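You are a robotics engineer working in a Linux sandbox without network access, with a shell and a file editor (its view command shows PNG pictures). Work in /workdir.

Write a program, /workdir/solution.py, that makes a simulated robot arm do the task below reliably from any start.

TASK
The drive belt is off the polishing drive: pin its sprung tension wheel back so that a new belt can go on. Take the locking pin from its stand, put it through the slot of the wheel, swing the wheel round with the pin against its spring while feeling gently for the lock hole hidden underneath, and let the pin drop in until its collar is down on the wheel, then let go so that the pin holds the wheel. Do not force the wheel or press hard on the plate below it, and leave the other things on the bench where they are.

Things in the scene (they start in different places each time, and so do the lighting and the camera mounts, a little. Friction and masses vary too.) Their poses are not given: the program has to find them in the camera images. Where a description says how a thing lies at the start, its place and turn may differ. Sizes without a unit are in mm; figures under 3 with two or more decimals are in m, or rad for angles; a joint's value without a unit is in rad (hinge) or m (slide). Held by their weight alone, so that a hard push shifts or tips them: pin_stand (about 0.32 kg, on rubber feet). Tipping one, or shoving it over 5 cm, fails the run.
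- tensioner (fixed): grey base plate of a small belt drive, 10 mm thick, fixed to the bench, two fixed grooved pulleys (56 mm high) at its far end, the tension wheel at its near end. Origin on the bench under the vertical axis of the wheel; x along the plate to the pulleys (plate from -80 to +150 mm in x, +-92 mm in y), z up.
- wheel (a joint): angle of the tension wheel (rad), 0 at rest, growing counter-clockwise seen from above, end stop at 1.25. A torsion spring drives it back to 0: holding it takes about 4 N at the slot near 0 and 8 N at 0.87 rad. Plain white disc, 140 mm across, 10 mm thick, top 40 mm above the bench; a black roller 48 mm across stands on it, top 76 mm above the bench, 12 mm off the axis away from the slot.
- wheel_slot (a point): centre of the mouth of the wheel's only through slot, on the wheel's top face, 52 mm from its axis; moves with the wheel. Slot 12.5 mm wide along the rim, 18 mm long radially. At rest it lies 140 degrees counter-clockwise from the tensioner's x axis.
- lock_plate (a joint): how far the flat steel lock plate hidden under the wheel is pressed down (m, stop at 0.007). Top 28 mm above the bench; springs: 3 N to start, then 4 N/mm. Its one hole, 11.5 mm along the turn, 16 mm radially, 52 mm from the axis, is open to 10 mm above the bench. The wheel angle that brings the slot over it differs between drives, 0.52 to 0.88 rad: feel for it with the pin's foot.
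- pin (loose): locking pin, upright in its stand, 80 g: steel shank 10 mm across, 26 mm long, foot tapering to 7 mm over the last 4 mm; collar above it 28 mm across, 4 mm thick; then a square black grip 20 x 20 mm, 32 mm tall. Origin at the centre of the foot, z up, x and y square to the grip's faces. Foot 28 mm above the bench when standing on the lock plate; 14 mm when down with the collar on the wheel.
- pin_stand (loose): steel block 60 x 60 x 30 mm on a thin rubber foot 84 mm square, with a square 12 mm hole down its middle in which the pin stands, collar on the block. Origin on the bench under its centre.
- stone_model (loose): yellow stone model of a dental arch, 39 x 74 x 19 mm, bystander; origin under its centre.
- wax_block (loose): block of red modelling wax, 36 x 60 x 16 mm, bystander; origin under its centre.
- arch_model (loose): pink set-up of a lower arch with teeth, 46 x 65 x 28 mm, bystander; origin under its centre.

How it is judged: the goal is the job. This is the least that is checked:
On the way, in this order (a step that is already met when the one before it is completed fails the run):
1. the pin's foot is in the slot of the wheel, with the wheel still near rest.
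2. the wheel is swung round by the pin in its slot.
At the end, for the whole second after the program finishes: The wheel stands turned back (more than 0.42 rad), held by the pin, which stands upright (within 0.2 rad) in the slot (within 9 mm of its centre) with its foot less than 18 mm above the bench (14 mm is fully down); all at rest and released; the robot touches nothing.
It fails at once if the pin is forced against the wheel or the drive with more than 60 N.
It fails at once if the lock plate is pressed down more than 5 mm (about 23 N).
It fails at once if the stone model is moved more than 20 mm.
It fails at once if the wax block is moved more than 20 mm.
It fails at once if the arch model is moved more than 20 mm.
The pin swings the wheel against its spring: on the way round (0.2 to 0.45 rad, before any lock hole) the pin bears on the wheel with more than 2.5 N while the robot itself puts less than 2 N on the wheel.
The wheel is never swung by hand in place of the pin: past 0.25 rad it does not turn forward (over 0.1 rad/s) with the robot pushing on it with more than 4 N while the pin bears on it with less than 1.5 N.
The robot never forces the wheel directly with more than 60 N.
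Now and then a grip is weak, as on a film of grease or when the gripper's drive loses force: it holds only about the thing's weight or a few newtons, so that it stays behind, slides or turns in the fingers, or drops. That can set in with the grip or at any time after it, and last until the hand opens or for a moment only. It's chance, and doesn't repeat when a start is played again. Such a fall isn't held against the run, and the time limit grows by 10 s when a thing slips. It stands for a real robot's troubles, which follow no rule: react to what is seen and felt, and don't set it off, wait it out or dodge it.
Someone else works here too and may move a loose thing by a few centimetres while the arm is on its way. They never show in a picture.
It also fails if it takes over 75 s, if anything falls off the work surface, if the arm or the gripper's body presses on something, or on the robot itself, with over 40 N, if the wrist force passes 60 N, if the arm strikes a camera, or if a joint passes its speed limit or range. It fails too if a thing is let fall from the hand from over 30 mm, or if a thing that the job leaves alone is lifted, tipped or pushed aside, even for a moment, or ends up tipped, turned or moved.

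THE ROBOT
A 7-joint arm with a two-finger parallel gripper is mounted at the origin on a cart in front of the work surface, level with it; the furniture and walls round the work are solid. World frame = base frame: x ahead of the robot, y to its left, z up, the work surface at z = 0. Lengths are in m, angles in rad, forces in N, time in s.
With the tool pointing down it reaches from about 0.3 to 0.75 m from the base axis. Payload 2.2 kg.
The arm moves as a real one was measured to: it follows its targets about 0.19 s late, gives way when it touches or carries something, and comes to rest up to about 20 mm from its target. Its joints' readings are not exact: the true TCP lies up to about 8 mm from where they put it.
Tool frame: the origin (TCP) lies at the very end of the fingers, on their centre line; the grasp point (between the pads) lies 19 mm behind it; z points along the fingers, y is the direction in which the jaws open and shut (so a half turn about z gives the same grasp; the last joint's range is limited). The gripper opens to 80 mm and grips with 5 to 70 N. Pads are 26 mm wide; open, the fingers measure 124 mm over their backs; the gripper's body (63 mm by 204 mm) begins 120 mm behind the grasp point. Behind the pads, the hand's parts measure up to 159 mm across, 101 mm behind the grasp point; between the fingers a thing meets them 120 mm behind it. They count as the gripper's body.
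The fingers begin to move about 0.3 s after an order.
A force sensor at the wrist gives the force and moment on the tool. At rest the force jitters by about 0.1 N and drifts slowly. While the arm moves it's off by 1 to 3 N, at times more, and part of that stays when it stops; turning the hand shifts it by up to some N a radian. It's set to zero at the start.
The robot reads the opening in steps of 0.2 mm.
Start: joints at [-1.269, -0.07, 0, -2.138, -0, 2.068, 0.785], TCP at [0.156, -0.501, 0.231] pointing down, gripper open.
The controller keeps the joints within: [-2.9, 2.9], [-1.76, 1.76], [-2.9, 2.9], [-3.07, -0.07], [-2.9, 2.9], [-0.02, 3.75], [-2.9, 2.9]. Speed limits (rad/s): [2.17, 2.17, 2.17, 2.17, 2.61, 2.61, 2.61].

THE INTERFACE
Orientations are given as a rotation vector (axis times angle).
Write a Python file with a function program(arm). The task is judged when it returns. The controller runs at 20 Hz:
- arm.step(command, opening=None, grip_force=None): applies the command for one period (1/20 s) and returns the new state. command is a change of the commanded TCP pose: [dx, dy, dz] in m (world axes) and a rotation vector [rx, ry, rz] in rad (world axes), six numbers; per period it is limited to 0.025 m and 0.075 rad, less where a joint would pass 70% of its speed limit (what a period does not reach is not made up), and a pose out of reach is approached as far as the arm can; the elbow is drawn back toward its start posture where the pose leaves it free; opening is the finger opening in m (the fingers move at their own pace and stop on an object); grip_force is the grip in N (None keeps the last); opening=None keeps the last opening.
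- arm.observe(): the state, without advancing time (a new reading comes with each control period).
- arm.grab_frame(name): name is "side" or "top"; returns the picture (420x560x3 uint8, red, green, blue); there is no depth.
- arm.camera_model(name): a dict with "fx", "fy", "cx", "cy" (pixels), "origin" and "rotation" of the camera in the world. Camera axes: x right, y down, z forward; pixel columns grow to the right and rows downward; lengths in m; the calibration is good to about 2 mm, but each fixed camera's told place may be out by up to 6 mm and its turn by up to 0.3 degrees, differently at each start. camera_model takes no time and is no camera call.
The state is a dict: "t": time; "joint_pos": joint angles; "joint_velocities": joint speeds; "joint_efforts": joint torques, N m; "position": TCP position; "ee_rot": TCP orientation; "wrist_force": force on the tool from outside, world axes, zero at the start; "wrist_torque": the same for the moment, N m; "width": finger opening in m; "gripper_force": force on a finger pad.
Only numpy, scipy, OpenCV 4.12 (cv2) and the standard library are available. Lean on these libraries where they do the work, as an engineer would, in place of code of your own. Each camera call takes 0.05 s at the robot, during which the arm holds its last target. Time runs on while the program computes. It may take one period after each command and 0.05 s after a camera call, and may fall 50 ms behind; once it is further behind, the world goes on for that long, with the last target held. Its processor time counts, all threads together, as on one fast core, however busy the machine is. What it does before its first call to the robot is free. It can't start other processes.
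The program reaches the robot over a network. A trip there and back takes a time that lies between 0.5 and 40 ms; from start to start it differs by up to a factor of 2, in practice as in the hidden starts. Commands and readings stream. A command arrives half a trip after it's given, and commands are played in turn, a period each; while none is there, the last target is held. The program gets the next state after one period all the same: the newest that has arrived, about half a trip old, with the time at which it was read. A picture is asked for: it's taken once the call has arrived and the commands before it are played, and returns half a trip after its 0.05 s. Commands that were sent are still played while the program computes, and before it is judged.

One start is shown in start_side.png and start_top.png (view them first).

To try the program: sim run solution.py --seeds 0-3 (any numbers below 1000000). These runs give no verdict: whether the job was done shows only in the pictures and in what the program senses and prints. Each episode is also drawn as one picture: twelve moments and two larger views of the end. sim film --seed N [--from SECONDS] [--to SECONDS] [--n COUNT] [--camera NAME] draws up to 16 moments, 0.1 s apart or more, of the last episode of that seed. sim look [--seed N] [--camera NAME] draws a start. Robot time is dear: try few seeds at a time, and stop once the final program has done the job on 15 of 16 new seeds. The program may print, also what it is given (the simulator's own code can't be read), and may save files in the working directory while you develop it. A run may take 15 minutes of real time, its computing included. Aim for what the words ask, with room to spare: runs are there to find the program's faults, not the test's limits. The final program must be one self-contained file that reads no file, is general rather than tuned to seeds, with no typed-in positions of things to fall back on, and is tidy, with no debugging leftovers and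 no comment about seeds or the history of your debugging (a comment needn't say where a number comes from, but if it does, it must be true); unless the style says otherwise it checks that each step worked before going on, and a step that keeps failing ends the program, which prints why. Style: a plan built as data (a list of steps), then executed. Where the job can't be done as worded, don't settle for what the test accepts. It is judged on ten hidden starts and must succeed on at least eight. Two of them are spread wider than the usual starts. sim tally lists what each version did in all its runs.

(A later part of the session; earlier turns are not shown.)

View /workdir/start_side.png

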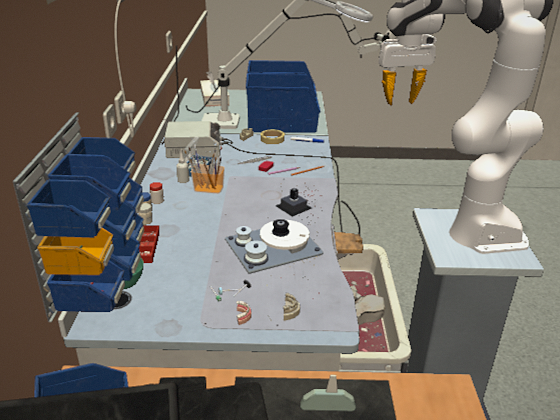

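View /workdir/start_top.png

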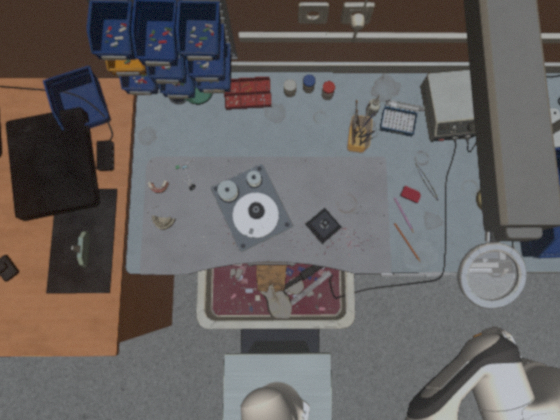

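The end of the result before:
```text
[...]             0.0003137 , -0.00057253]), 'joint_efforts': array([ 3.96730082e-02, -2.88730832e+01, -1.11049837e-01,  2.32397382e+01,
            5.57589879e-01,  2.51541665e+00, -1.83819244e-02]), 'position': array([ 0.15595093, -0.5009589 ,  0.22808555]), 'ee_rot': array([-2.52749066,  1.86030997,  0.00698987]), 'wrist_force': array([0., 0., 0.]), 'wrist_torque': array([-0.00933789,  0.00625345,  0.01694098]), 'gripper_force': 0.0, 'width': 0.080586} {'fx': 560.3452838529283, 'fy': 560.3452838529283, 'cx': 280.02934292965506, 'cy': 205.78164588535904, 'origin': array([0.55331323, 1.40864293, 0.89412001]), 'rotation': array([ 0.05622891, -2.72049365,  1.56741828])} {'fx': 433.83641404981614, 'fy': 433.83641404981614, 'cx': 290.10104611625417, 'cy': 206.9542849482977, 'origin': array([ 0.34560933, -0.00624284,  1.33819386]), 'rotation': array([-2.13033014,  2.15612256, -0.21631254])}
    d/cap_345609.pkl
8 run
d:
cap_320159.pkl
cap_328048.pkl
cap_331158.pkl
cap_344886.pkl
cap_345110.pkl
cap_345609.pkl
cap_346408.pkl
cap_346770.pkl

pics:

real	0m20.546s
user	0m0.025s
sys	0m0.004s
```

```bash
cd /workdir; i=0; for n in 345110 344886 331158 346408 346770 320159 328048 345609; do mv d/cap_$n.pkl d/s$i.pkl; i=$((i+1)); done
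cat > v.py <<'E'
import pickle,cv2,numpy as np
from scipy.spatial.transform import Rotation as R
def proj(m,P):
    q=(np.asarray(P)-m['origin'])@R.from_rotvec(m['rotation']).as_matrix()
    return np.stack([m['fx']*q[...,0]/q[...,2]+m['cx'],m['fy']*q[...,1]/q[...,2]+m['cy']],-1)
if __name__=='__main__':
  T=[];S=[]
  for i in range(8):
    o=pickle.load(open(f'd/s{i}.pkl','rb'))
    t=np.mean(o['top'],0);s=np.mean(o['side'],0)
    print(np.std(o['top'],0).mean(),np.std(o['side'],0).mean())
    T.append(cv2.resize(t[140:290,150:400],None,fx=3.6,fy=3.6,interpolation=cv2.INTER_CUBIC))
    S.append(cv2.resize(s[170:320,190:370],None,fx=5,fy=5,interpolation=cv2.INTER_CUBIC))
  g=lambda L:np.vstack([np.hstack(L[k:k+2]) for k in range(0,len(L),2)]).clip(0,255)[...,::-1].astype('u1')
  cv2.imwrite('t.png',g(T));cv2.imwrite('s.png',g(S[:4]));cv2.imwrite('s2.png',g(S[4:]))
E
python3 v.py
```

View /workdir/t.png

View /workdir/s.png

```text
1.5858143486030203 1.0258855534374447
1.6305467203513044 1.0217792422272742
1.5941310388668575 0.9992759605469067
1.6054163538225177 1.0764665772369566
1.6519889881119714 0.9928735998773647
1.6449579418340983 1.05625161904672
1.6348963449543334 1.1029053545109635
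1.6539078692377083 0.9978668855649321
```

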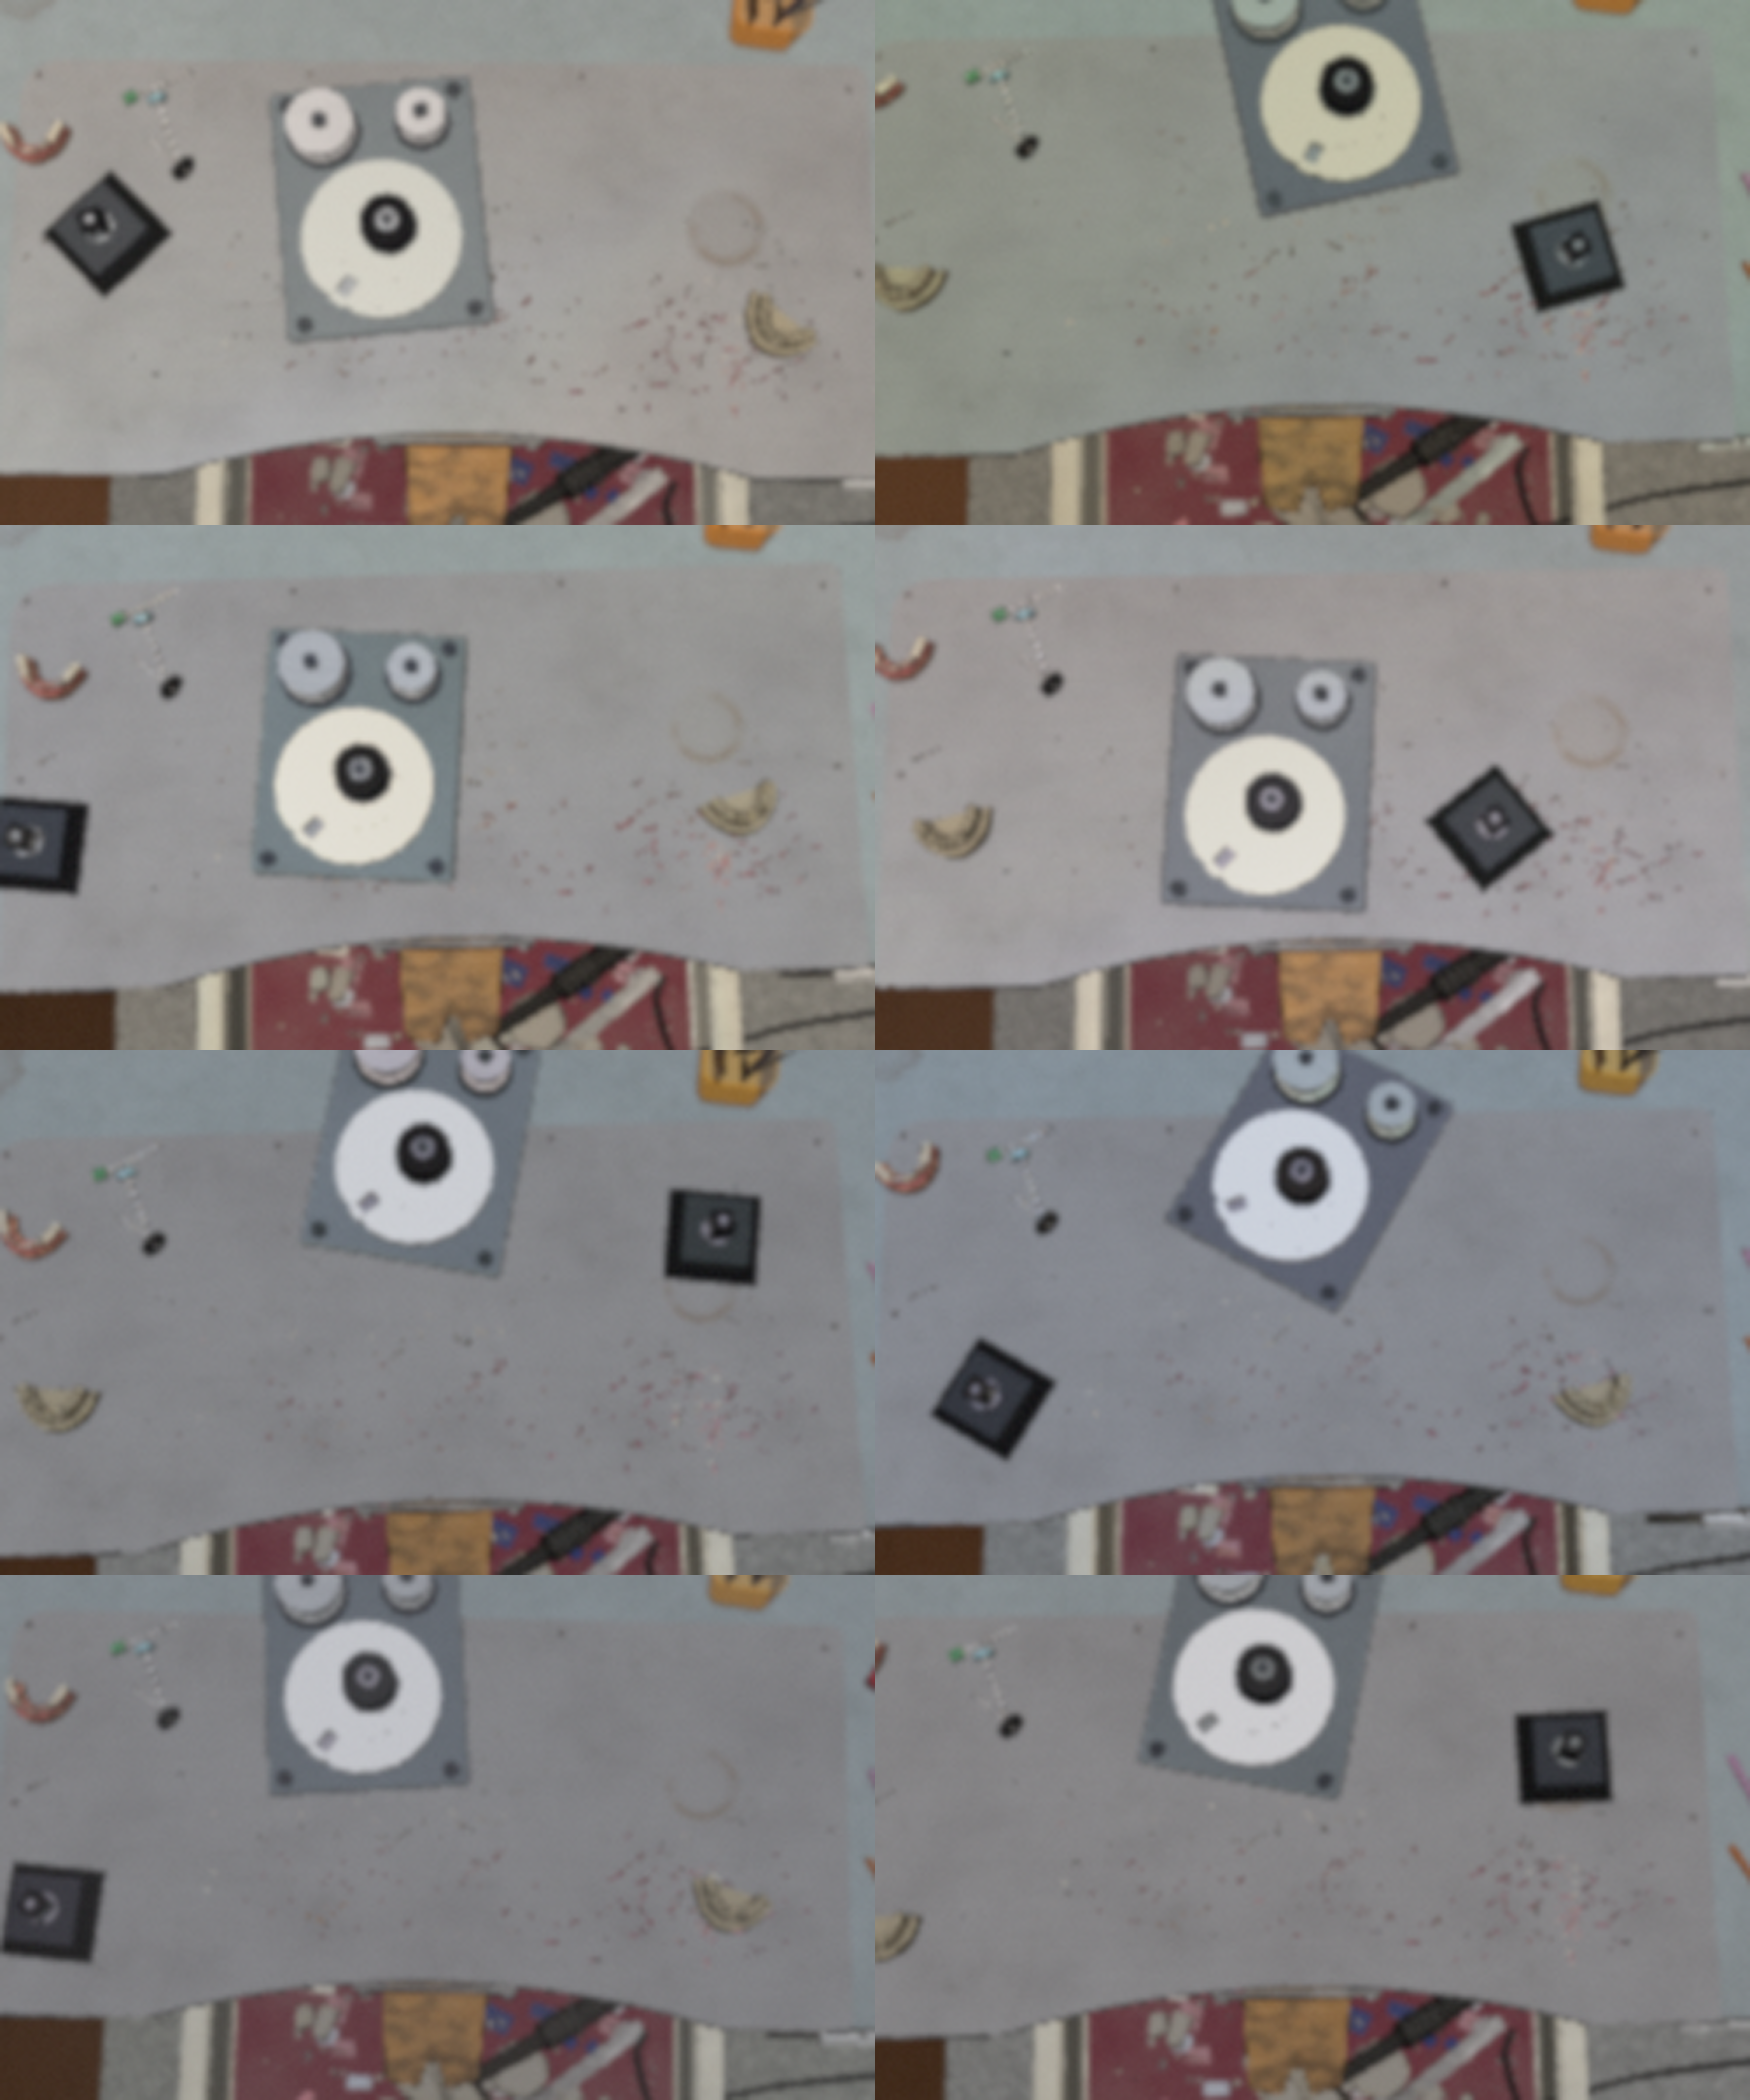

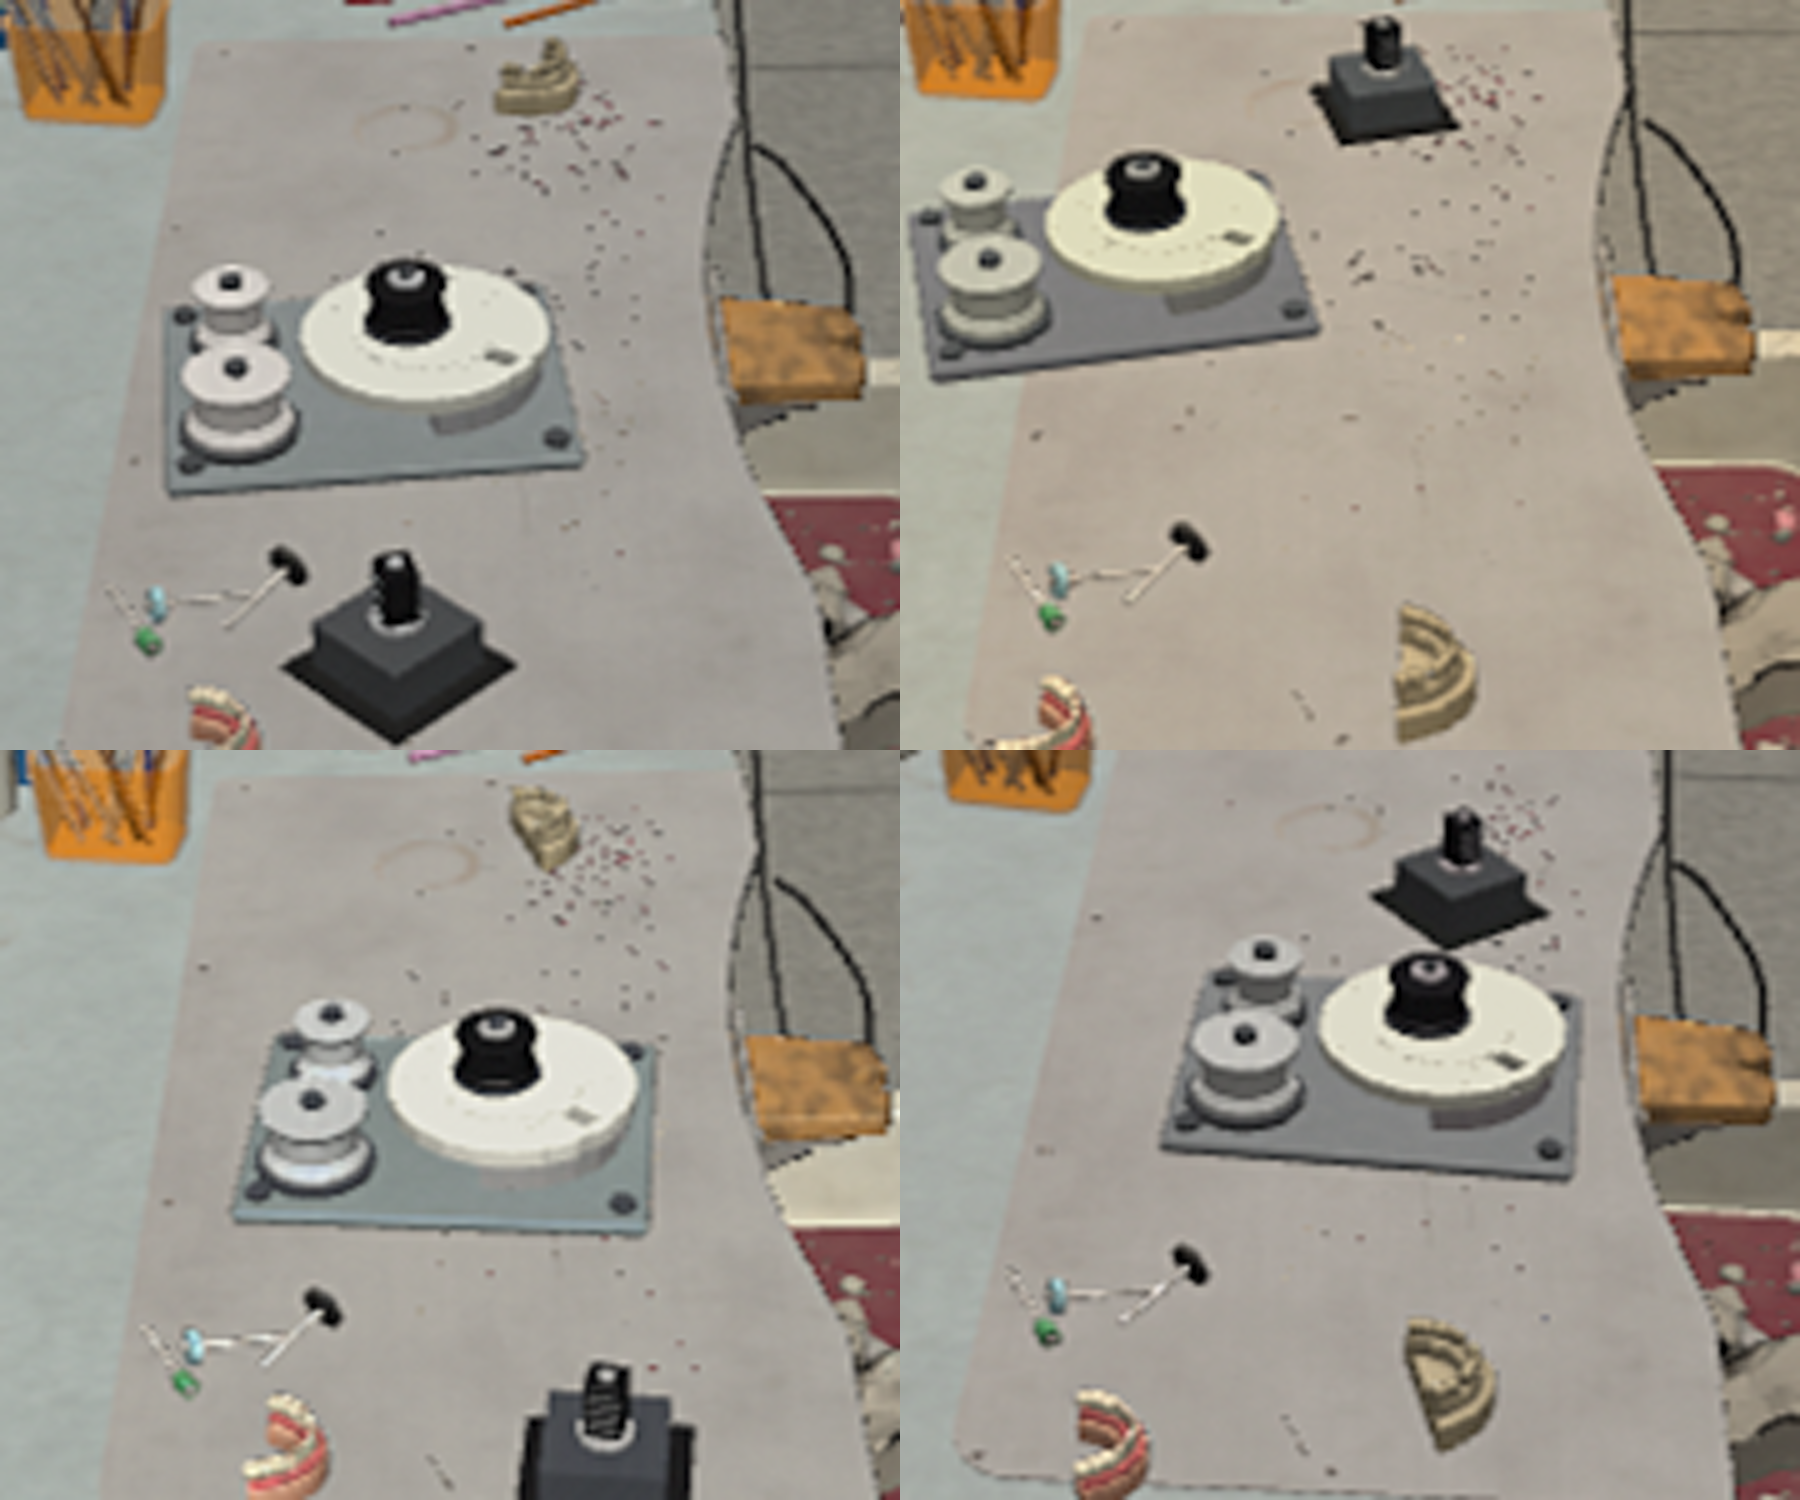

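```bash
cd /workdir; cat > v2.py <<'E'
from v import *
def rect(img,m,c,half,res,z):
    n=int(2*half/res); u=(np.arange(n)-(n-1)/2)*res
    X,Y=np.meshgrid(c[0]-u,c[1]-u,indexing='ij')
    p=proj(m,np.stack([X,Y,np.full_like(X,z)],-1)).astype('f4')
    return cv2.remap(img,p[...,0],p[...,1],cv2.INTER_CUBIC),X,Y
if __name__=='__main__':
  A=[]
  for i in range(8):
    o=pickle.load(open(f'd/s{i}.pkl','rb'))
    t=np.mean(o['top'],0).astype('f4');s=np.mean(o['side'],0).astype('f4')
    r,X,Y=rect(t,o['top_m'],(.55,0),.35,.002,0)
    g=cv2.blur(r.mean(2),(35,35)); g[(X<.42)|(X>.7)]=255
    k=np.unravel_index(g.argmin(),g.shape);c=(X[k],Y[k]);print(c)
    a=rect(t,o['top_m'],c,.064,.064/220,.03)[0]
    p=proj(o['side_m'],[*c,.03]).round().astype(int)
    b=cv2.resize(s[p[1]-22:p[1]+22,p[0]-22:p[0]+22],(440,440),interpolation=cv2.INTER_NEAREST)
    A.append(np.hstack([a,b]))
  im=np.vstack([np.hstack(A[k:k+2]) for k in range(0,8,2)]).clip(0,255)
  cv2.imwrite('t.png',(255*(im/255)**.6)[...,::-1].astype('u1'))
E
python3 v2.py
```

View /workdir/t.png

```text
(np.float64(0.6020000000000001), np.float64(0.34800000000000003))
(np.float64(0.546), np.float64(-0.202))
(np.float64(0.42000000000000004), np.float64(-0.08600000000000001))
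(np.float64(0.522), np.float64(-0.13))
(np.float64(0.646), np.float64(-0.226))
(np.float64(0.5), np.float64(0.32))
(np.float64(0.48000000000000004), np.float64(0.34800000000000003))
(np.float64(0.6220000000000001), np.float64(-0.22))
```

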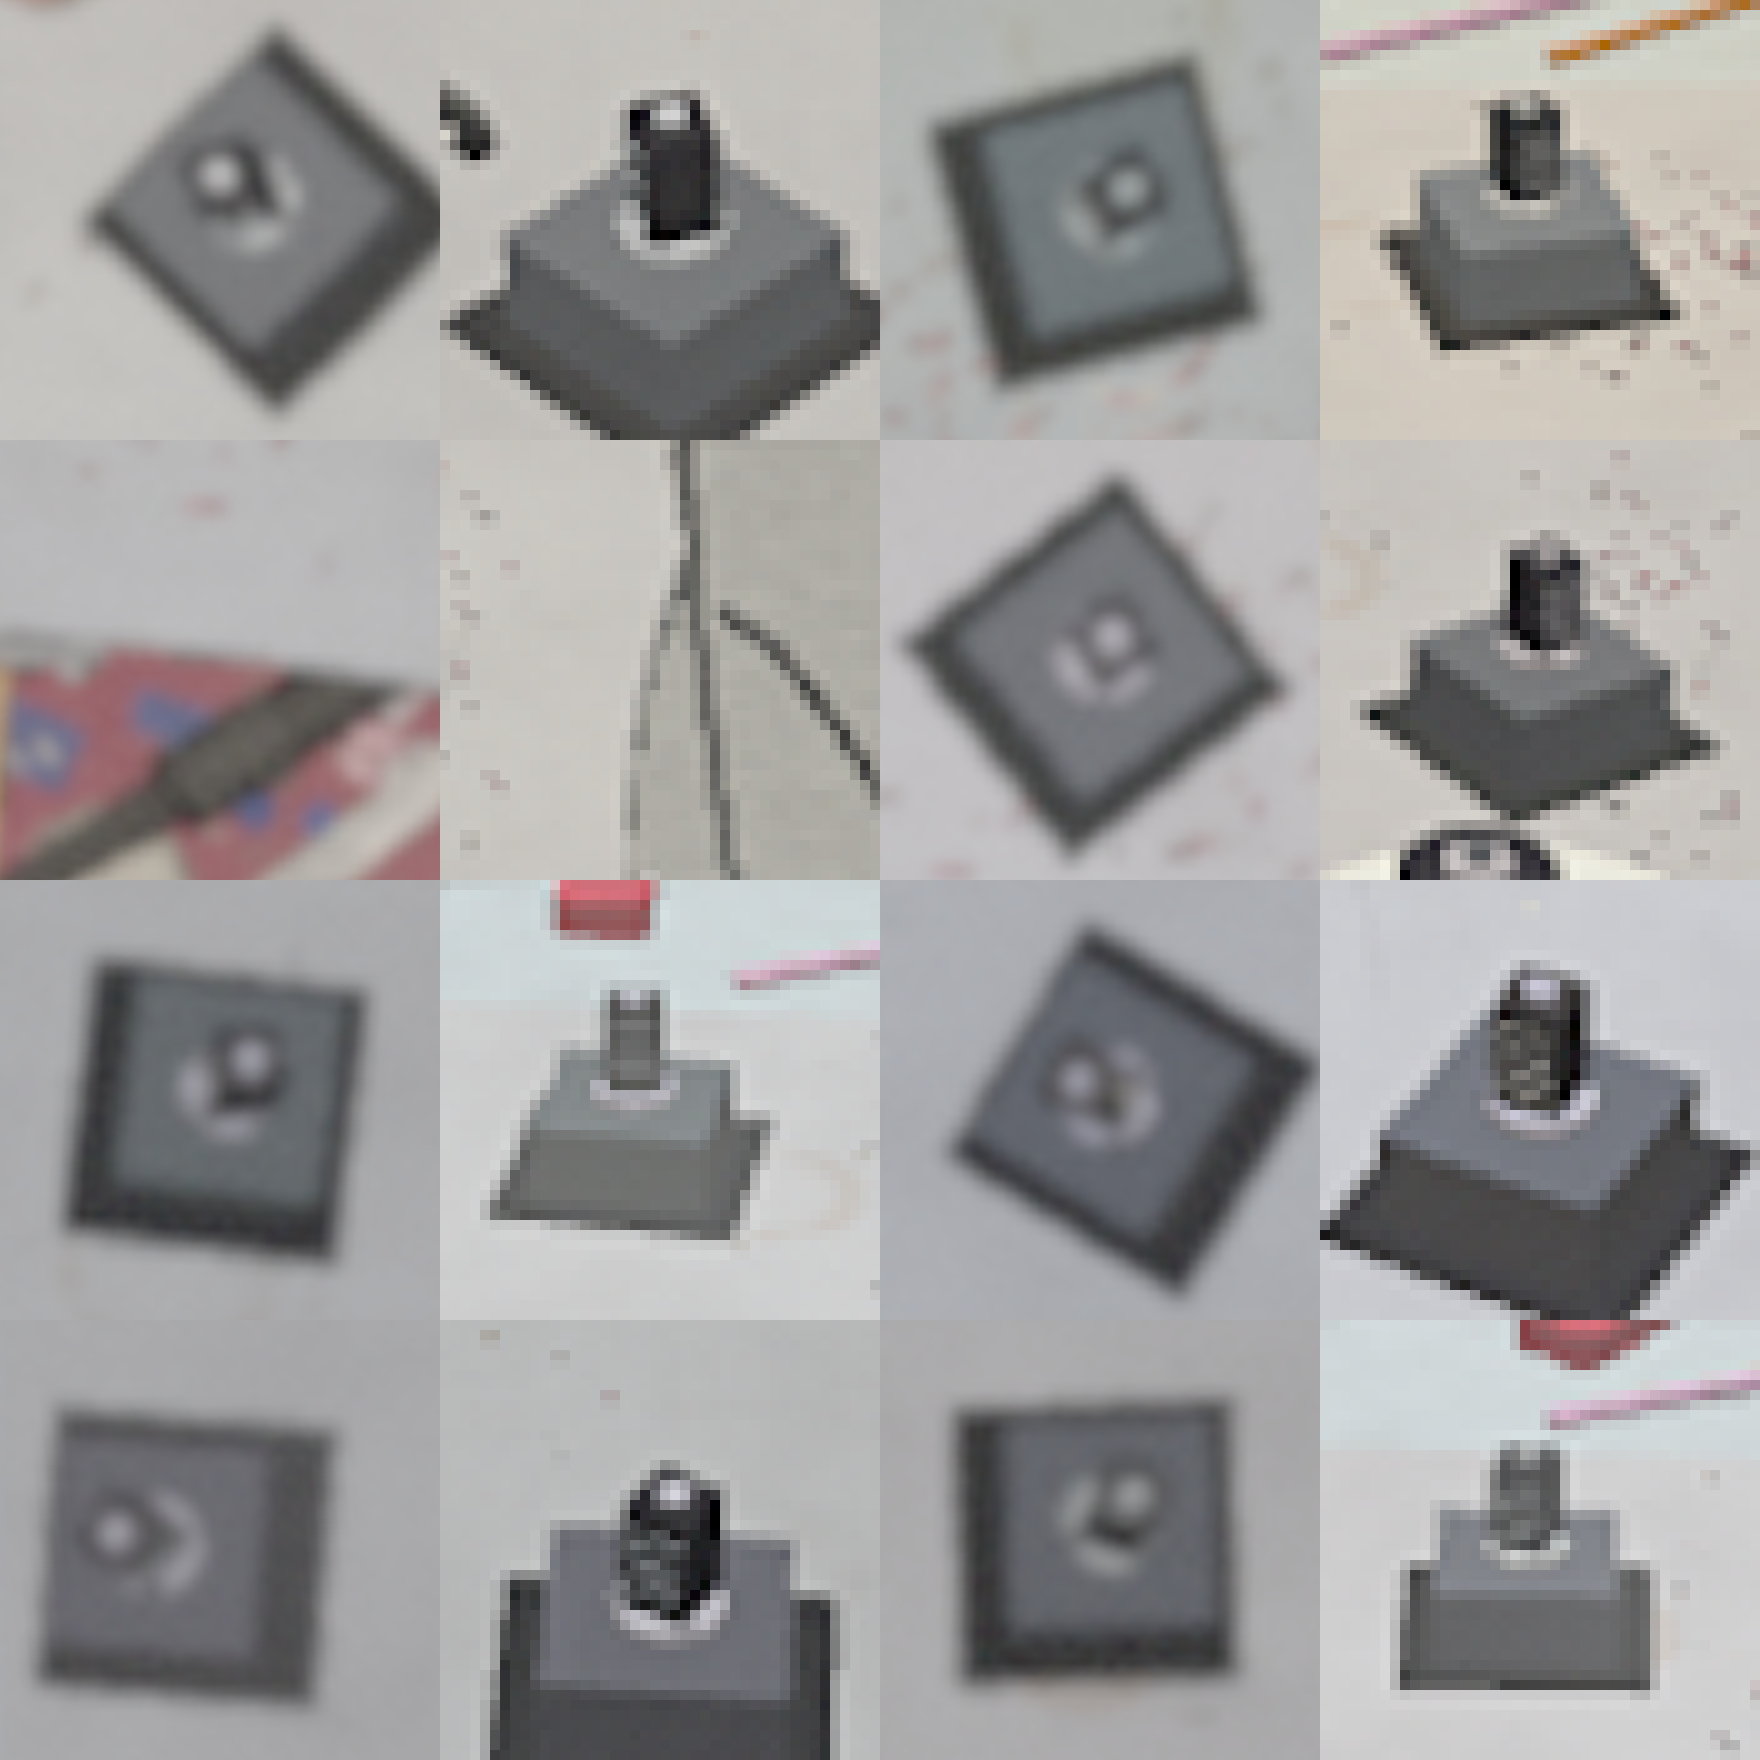

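```bash
cd /workdir; cat > vis.py <<'E'
import cv2
import numpy as np
from scipy.spatial.transform import Rotation

# Dimensions of the things, in m.
WHEEL_RADIUS, WHEEL_TOP, WHEEL_THICKNESS = 0.070, 0.040, 0.010
SLOT_RADIUS, SLOT_LENGTH, SLOT_WIDTH = 0.052, 0.018, 0.0125
SLOT_BEARING = np.radians(140)
ROLLER_RADIUS, ROLLER_TOP, ROLLER_OFFSET = 0.024, 0.076, 0.012
BASE_TOP, PLATE_TOP, SEATED_FOOT = 0.010, 0.028, 0.014
STAND_FOOT, STAND_BLOCK, STAND_TOP = 0.084, 0.060, 0.030
SHANK, COLLAR_TOP, PIN_LENGTH, GRIP_WIDTH = 0.026, 0.030, 0.062, 0.020
UP = np.array([0.0, 0.0, 1.0])


class StepFailed(Exception):
    """A step did not have the effect it should have."""


def heading(angle):
    return np.array([np.cos(angle), np.sin(angle), 0.0])


def at_height(point, z):
    return np.array([point[0], point[1], z])


def wrap(angle, period=2 * np.pi):
    return (angle + period / 2) % period - period / 2


# ---------------------------------------------------------------- cameras

class Camera:
    """Pinhole model of a fixed camera."""

    def __init__(self, model, presmooth, blur):
        self.origin = np.array(model["origin"], float)
        self.axes = Rotation.from_rotvec(model["rotation"]).as_matrix()
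        self.focal = np.array([model["fx"], model["fy"]])
        self.centre = np.array([model["cx"], model["cy"]])
        self.presmooth, self.blur = presmooth, blur

    def project(self, points):
        local = (np.asarray(points) - self.origin) @ self.axes
        return self.focal * local[..., :2] / local[..., 2:] + self.centre

    def on_plane(self, pixel, z):
        ray = self.axes @ np.append((np.asarray(pixel) - self.centre) / self.focal, 1.0)
        return self.origin + ray * (z - self.origin[2]) / ray[2]

    def across(self, point):
        """The two directions (rows) in which a shift of the point can be seen."""
        ray = point - self.origin
        level = np.cross(ray, UP)
        rows = np.array([level, np.cross(level, ray)])
        return rows / np.linalg.norm(rows, axis=1, keepdims=True)

    def sample(self, picture, points):
        pixels = self.project(points).astype(np.float32)
        return cv2.remap(picture, pixels[..., 0], pixels[..., 1], cv2.INTER_LINEAR,
                         borderMode=cv2.BORDER_REPLICATE)


# ---------------------------------------------------------------- shapes
# A shape is a list of (label, points): the convex hull of each point set is
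# painted, in order, in the one flat colour that goes with its label.

def circle(centre, radius, z, sides=16):
    angles = np.linspace(0, 2 * np.pi, sides, endpoint=False)
    radius = radius * np.sqrt(2 * np.pi / sides / np.sin(2 * np.pi / sides))
    return np.c_[centre[0] + radius * np.cos(angles), centre[1] + radius * np.sin(angles),
                 np.full(sides, z)]


def rectangle(centre, yaw, length, width, z):
    signs = np.array([[1, 1], [-1, 1], [-1, -1], [1, -1]])
    return at_height(centre, z) + signs @ [heading(yaw) * length / 2,
                                           heading(yaw + np.pi / 2) * width / 2]


def box(camera, label, centre, yaw, size, bottom, top):
    low, high = (rectangle(centre, yaw, size, size, z) for z in (bottom, top))
    faces = []
    for k in range(4):
        if heading(yaw + k * np.pi / 2) @ (camera.origin - low[k]) > 0:
            faces.append((f"{label} {k}", np.array([low[k - 1], low[k], high[k], high[k - 1]])))
    return faces + [(f"{label} top", high)]


def stand_shape(camera, centre, yaw):
    return ([("rubber", rectangle(centre, yaw, STAND_FOOT, STAND_FOOT, 0.002))]
            + box(camera, "block", centre, yaw, STAND_BLOCK, 0.002, STAND_TOP))


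def pin_head_shape(camera, foot, yaw):
    z = foot[2]
    collar = [circle(foot, 0.014, z + height) for height in (SHANK, COLLAR_TOP)]
    return ([("collar rim", np.vstack(collar)), ("collar", collar[1])]
            + box(camera, "grip", foot, yaw, GRIP_WIDTH, z + COLLAR_TOP, z + PIN_LENGTH)
            + [("cap", circle(foot, 0.0055, z + PIN_LENGTH, 8))])


def drive_shape(axis, bearing):
    yaw = bearing - SLOT_BEARING
    axis = at_height(axis, 0)
    roller = axis - ROLLER_OFFSET * heading(bearing)
    rims = [circle(axis, WHEEL_RADIUS, z, 32) for z in (WHEEL_TOP - WHEEL_THICKNESS, WHEEL_TOP)]
    base = [rectangle(axis + 0.035 * heading(yaw), yaw, 0.230, 0.184, z) for z in (0, BASE_TOP)]
    return [("base edge", np.vstack(base)), ("base", base[1]),
            ("rim", np.vstack(rims)), ("wheel", rims[1]),
            ("slot", rectangle(axis + SLOT_RADIUS * heading(bearing), bearing,
                               SLOT_LENGTH, SLOT_WIDTH, WHEEL_TOP)),
            ("roller", np.vstack([circle(roller, ROLLER_RADIUS, z) for z in (WHEEL_TOP, ROLLER_TOP)])),
            ("hub", circle(roller, 0.010, ROLLER_TOP, 8))]


class Patch:
    """The part of a picture round some points, to be compared with a painted shape."""

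    def __init__(self, camera, picture, points, margin=4, backdrop=None, hidden=None):
        pixels = camera.project(points)
        size = np.array(picture.shape[1::-1])
        low = np.clip(np.floor(pixels.min(0)).astype(int) - margin, 0, size - 2)
        high = np.clip(np.ceil(pixels.max(0)).astype(int) + margin + 1, low + 2, size)
        window = np.s_[low[1]:high[1], low[0]:high[0]]

        def cut(image):
            return cv2.GaussianBlur(image[window], (0, 0), camera.presmooth).reshape(-1, 3)

        self.camera, self.window = camera, window
        self.seen = cut(picture)
        self.backdrop = None if backdrop is None else cut(backdrop)
        rows, columns = np.mgrid[window]
        self.size = rows.shape
        self.grid = np.array([columns.ravel(), rows.ravel()], np.float32)
        self.valid = np.ones(rows.size) if hidden is None else 1.0 - hidden[window].ravel()

    def coverage(self, shape):
        """How much of each pixel each label covers (pixels x labels); the background is first."""
        free = np.ones(self.grid.shape[1], np.float32)
        layers = {}
        for label, points in reversed(shape):
            hull = cv2.convexHull(self.camera.project(points).astype(np.float32))[:, 0]
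            edges = np.roll(hull, -1, 0) - hull
            normals = edges[:, ::-1] * np.float32([1, -1]) / (np.hypot(*edges.T)[:, None] + 1e-6)
            outside = (normals @ self.grid - (normals * hull).sum(1)[:, None]).max(0)
            share = np.minimum(np.clip(0.5 - outside, 0, 1), free)
            layers[label] = layers.get(label, 0) + share
            free = free - share
        stack = np.stack([free, *layers.values()], -1).reshape(*self.size, -1)
        return cv2.GaussianBlur(stack, (0, 0), self.camera.blur).reshape(free.size, -1).astype(float)

    def residual(self, shape, weight):
        """Picture minus painting, with the colours that explain the picture best."""
        cover, seen = self.coverage(shape), self.seen
        if self.backdrop is not None:
            cover, seen = cover[:, 1:], seen - cover[:, :1] * self.backdrop
        weighted = cover.T * weight
        colours = np.linalg.solve(weighted @ cover + 0.01 * np.eye(cover.shape[1]), weighted @ seen)
        return seen - cover @ np.clip(colours, 0, 255)

    def fit(self, shape_of, start, steps, rounds=6, outlier=25.0):
        """Robust Gauss-Newton fit of a shape's parameters; returns them and the cost left."""
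        params, weight = np.array(start, float), self.valid
        for remaining in range(rounds, -1, -1):
            for _ in range(2):
                last = weight
                residual = self.residual(shape_of(params), last)
                ratio = (residual ** 2).mean(1) / outlier ** 2
                weight = self.valid / (1 + ratio)
            if not remaining:
                return params, float(self.valid @ np.log1p(ratio))
            root = np.sqrt(weight)[:, None]
            slopes = [((self.residual(shape_of(params + step), last) - residual) * root).ravel()
                      for step in np.diag(steps)]
            move = np.linalg.lstsq(np.transpose(slopes), -(residual * root).ravel(), rcond=1e-3)[0]
            params += np.clip(move, -10, 10) * steps


def bench_grid(z, cell):
    """Points of a level plane over the part of the bench that the arm reaches."""
    x, y = np.meshgrid(np.arange(0.30, 0.86, cell), np.arange(-0.55, 0.55, cell), indexing="ij")
    return np.stack([x, y, np.full_like(x, z)], -1)


def best_match(camera, picture, z, templates, cell):
    """Where on the plane one of the templates matches best: (score, point, index)."""
    grid = bench_grid(z, cell)
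    plan = camera.sample(picture.mean(2), grid)
    found = []
    for index, template in enumerate(templates):
        scores = cv2.matchTemplate(plan, template.astype(np.float32), cv2.TM_CCOEFF_NORMED)
        _, score, _, (column, row) = cv2.minMaxLoc(scores)
        half = len(template) // 2
        found.append((score, grid[row + half, column + half], index))
    return max(found, key=lambda item: item[0])


def spot_wheel(camera, picture, cell=0.003):
    """Rough axis of the wheel and bearing of its slot."""
    radius = np.hypot(*np.mgrid[-27:28, -27:28]) * cell
    template = np.select([radius < 0.028, radius < WHEEL_RADIUS], [0.3, 1.0], 0.4)
    score, axis, _ = best_match(camera, picture, WHEEL_TOP, [template], cell)
    if score < 0.4:
        raise StepFailed("no wheel in the picture")
    patch = Patch(camera, picture, circle(axis, WHEEL_RADIUS, WHEEL_TOP))
    params, _ = patch.fit(lambda p: [("wheel", circle(p[:2], WHEEL_RADIUS, WHEEL_TOP, 32)),
                                     ("roller", circle(p[2:], ROLLER_RADIUS, 0.058))],
                          np.tile(axis[:2], 2), [5e-4] * 4, rounds=8, outlier=60)
    away = params[:2] - params[2:]
    return params[:2], slot_bearing(camera, picture, params[:2], np.arctan2(away[1], away[0]), 0.5),score


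def slot_bearing(camera, picture, axis, guess, spread):
    """Bearing of the darkest spot on the circle that the slot runs on."""
    angles = guess + np.arange(-spread, spread, 0.01)
    ring = np.array([heading(a) for a in angles])
    points = at_height(axis, WHEEL_TOP) + ring * np.linspace(0.047, 0.057, 5)[:, None, None]
    shade = cv2.blur(camera.sample(picture.mean(2), points), (15, 1)).mean(0)
    return angles[shade.argmin()]


def fit_drive(camera, picture, axis, bearing):
    patch = Patch(camera, picture, circle(axis, 0.115, 0.02))
    params, _ = patch.fit(lambda p: drive_shape(p[:2], p[2]), [*axis[:2], bearing], [4e-4, 4e-4, 0.004])
    return at_height(params, 0), params[2]


def spot_stand(camera, picture, cell=0.003):
    """Rough place and turn of the stand."""
    x, y = np.mgrid[-22:23, -22:23] * cell
    yaws = np.arange(0, np.pi / 2, np.pi / 18)
    templates = []
    for yaw in yaws:
        c, s = np.cos(yaw), np.sin(yaw)
        size = 2 * np.maximum(abs(c * x + s * y), abs(c * y - s * x))
        templates.append(np.select([size < STAND_BLOCK, size < STAND_FOOT], [0.25, 0.0], 1.0))
    score, centre, index = best_match(camera, picture, 0.0, templates, cell)
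    if score < 0.6:
        raise StepFailed("no pin stand in the picture")
    return centre, yaws[index],score


def fit_stand(camera, picture, centre, yaw, pin_yaw=0.0, hidden=None):
    def shape(p):
        return (stand_shape(camera, p[:2], p[2])
                + pin_head_shape(camera, at_height(p, STAND_TOP - SHANK), pin_yaw))

    start = [*centre[:2], yaw]
    patch = Patch(camera, picture, np.vstack([points for _, points in shape(start)]), hidden=hidden)
    params, cost = patch.fit(shape, start, [4e-4, 4e-4, 0.01], rounds=8)
    return at_height(params, 0), params[2], cost / patch.valid.sum()


GRIP_YAWS = np.arange(12) * np.pi / 24
def grip_yaw_costs(camera, picture, foot, support):
    patch = Patch(camera, picture, np.vstack([p for _, p in pin_head_shape(camera, foot, 0)]), 2)
    costs = [patch.fit(lambda p: support + pin_head_shape(camera, at_height(p, foot[2]), yaw),
                       foot[:2], [2e-4, 2e-4], rounds=2)[1] for yaw in GRIP_YAWS]
    return np.log(costs)
E
cat > tv.py <<'E'
import pickle,time
from vis import *
np.set_printoptions(precision=4,suppress=True,linewidth=150)
for i in range(8):
    o=pickle.load(open(f'd/s{i}.pkl','rb'))
    t=np.mean(o['top'][:3],0).astype('f4');s=np.mean(o['side'][:2],0).astype('f4')
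    T=Camera(o['top_m'],.3,.8);S=Camera(o['side_m'],.7,.6)
    t0=time.process_time()
    a,b,sc=spot_wheel(T,t); a1,b1=fit_drive(T,t,a,b); a2,b2=fit_drive(S,s,a1,b1)
    c,y,sc2=spot_stand(T,t); c1,y1,k1=fit_stand(T,t,c,y); c2,y2,k2=fit_stand(S,s,c1+a2-a1,y1)
    t1=time.process_time()
    g1=grip_yaw_costs(T,t,at_height(c1,.004),stand_shape(T,c1,y1));g2=grip_yaw_costs(S,s,at_height(c2,.004),stand_shape(S,c2,y2))
    print(i,'%.2f %.2f'%(sc,sc2),a,a1,a2-a1,np.array([b,b1,b2]),'\n  ',c1,c2-c1,np.array([y1,y2,k1,k2,t1-t0,time.process_time()-t1]))
    print('  ',(100*(g1-g1.min())).astype(int),(100*(g2-g2.min())).astype(int))
    if i==0: cv2.imwrite('t.png',cv2.resize(np.vstack([t,s]),None,fx=2,fy=2)[...,::-1].astype('u1'));print([T.on_plane((492,275),z) for z in (.3,.4,.5,.6)],[S.project(T.on_plane((492,275),z)) for z in (.3,.4,.5,.6)])
E
OMP_NUM_THREADS=1 python3 tv.py
```

View /workdir/t.png

```text
0 0.77 0.89 [0.5971 0.0889] [0.5965 0.0887 0.    ] [-0.0047  0.0107  0.    ] [2.5059 2.5364 2.5958] 
   [0.6073 0.3383 0.    ] [-0.0081  0.0119  0.    ] [0.7848 0.7955 0.0883 0.1067 0.2227 0.1315]
   [ 60  17   0   6  49  84 106 118 119 114 102  86] [45 19  0 13 47 64 78 86 86 80 69 50]
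[array([ 0.3841, -0.4904,  0.3   ]), array([ 0.3804, -0.4441,  0.4   ]), array([ 0.3766, -0.3979,  0.5   ]), array([ 0.3729, -0.3516,  0.6   ])] [array([335.1858,  79.9701]), array([338.4847,  54.8716]), array([342.1178,  27.2301]), array([346.1387,  -3.3615])]
1 0.78 0.92 [ 0.6851 -0.0044] [ 0.6844 -0.0042  0.    ] [ 0.0021 -0.0053  0.    ] [2.6303 2.6538 2.6617] 
   [ 0.5493 -0.2046  0.    ] [ 0.0014 -0.0108  0.    ] [0.2562 0.2612 0.0466 0.105  0.1993 0.1307]
   [121 105  73  28   0  30  76  99 121 126 134 125] [75 38 11  0 14 21 27 36 30 18 28 49]
2 0.81 0.92 [0.5647 0.1034] [0.5643 0.1031 0.    ] [0.0031 0.0131 0.    ] [2.3375 2.3449 2.3669] 
   [0.5244 0.3951 0.    ] [0.0029 0.0115 0.    ] [1.4612 1.4674 0.0386 0.0839 0.2073 0.1313]
   [23 42 58 61 64 66 65 57 44 39  0  3] [24 23 31 44 46 49 44 37 22 11  1  0]
3 0.83 0.94 [0.533  0.0699] [0.5326 0.0698 0.    ] [-0.0004 -0.0046  0.    ] [2.3648 2.3796 2.3923] 
   [ 0.5236 -0.1307  0.    ] [-0.0023 -0.0074  0.    ] [0.6636 0.6545 0.04   0.1991 0.2127 0.1315]
   [124 113  85  48  11   0  58 100 118 128 136 135] [48 27  1  6  0  0 17 18 28 21 29 46]
4 0.80 0.93 [0.7136 0.0377] [0.7128 0.0378 0.    ] [0.0077 0.001  0.    ] [2.229  2.2206 2.2417] 
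   [ 0.6489 -0.2289  0.    ] [0.0094 0.0011 0.    ] [1.4446 1.455  0.0316 0.0667 0.1968 0.1347]
   [ 25   0  50  96 130 151 168 177 172 167 134  75] [ 0  2 19 44 64 77 81 82 73 61 35 12]
5 0.83 0.94 [0.6858 0.0436] [0.6854 0.0438 0.    ] [0.0014 0.0055 0.    ] [1.8995 1.9022 1.9174] 
   [0.5008 0.3169 0.    ] [-0.0004  0.0037  0.    ] [1.03   1.0348 0.0253 0.0548 0.2109 0.1274]
   [44 44 50 63 73 74 66 35 12  0 11 32] [40 32 34 39 40 38 27 18  2  0  3 36]
6 0.83 0.92 [0.6766 0.0902] [0.676  0.0902 0.    ] [0.0008 0.0026 0.    ] [2.4987 2.5037 2.5135] 
   [0.4778 0.3662 0.    ] [0.0021 0.0056 0.    ] [-0.0743 -0.0838  0.0229  0.0781  0.2043  0.1244]
   [84 77 78 60 43 18  1  0 25 60 70 82] [59 53 46 41 43 33 24 11  5  0 23 52]
7 0.82 0.94 [0.6853 0.0537] [0.6848 0.0537 0.    ] [0.0024 0.0066 0.    ] [2.2358 2.2347 2.2363] 
   [ 0.6268 -0.2232  0.    ] [0.0018 0.008  0.    ] [0.0328 0.0459 0.0354 0.105  0.1971 0.1228]
   [ 82 120 139 149 155 153 164 156 101  52   0  33] [15 27 18 23 33 41 44 38 30 15  7  0]
```

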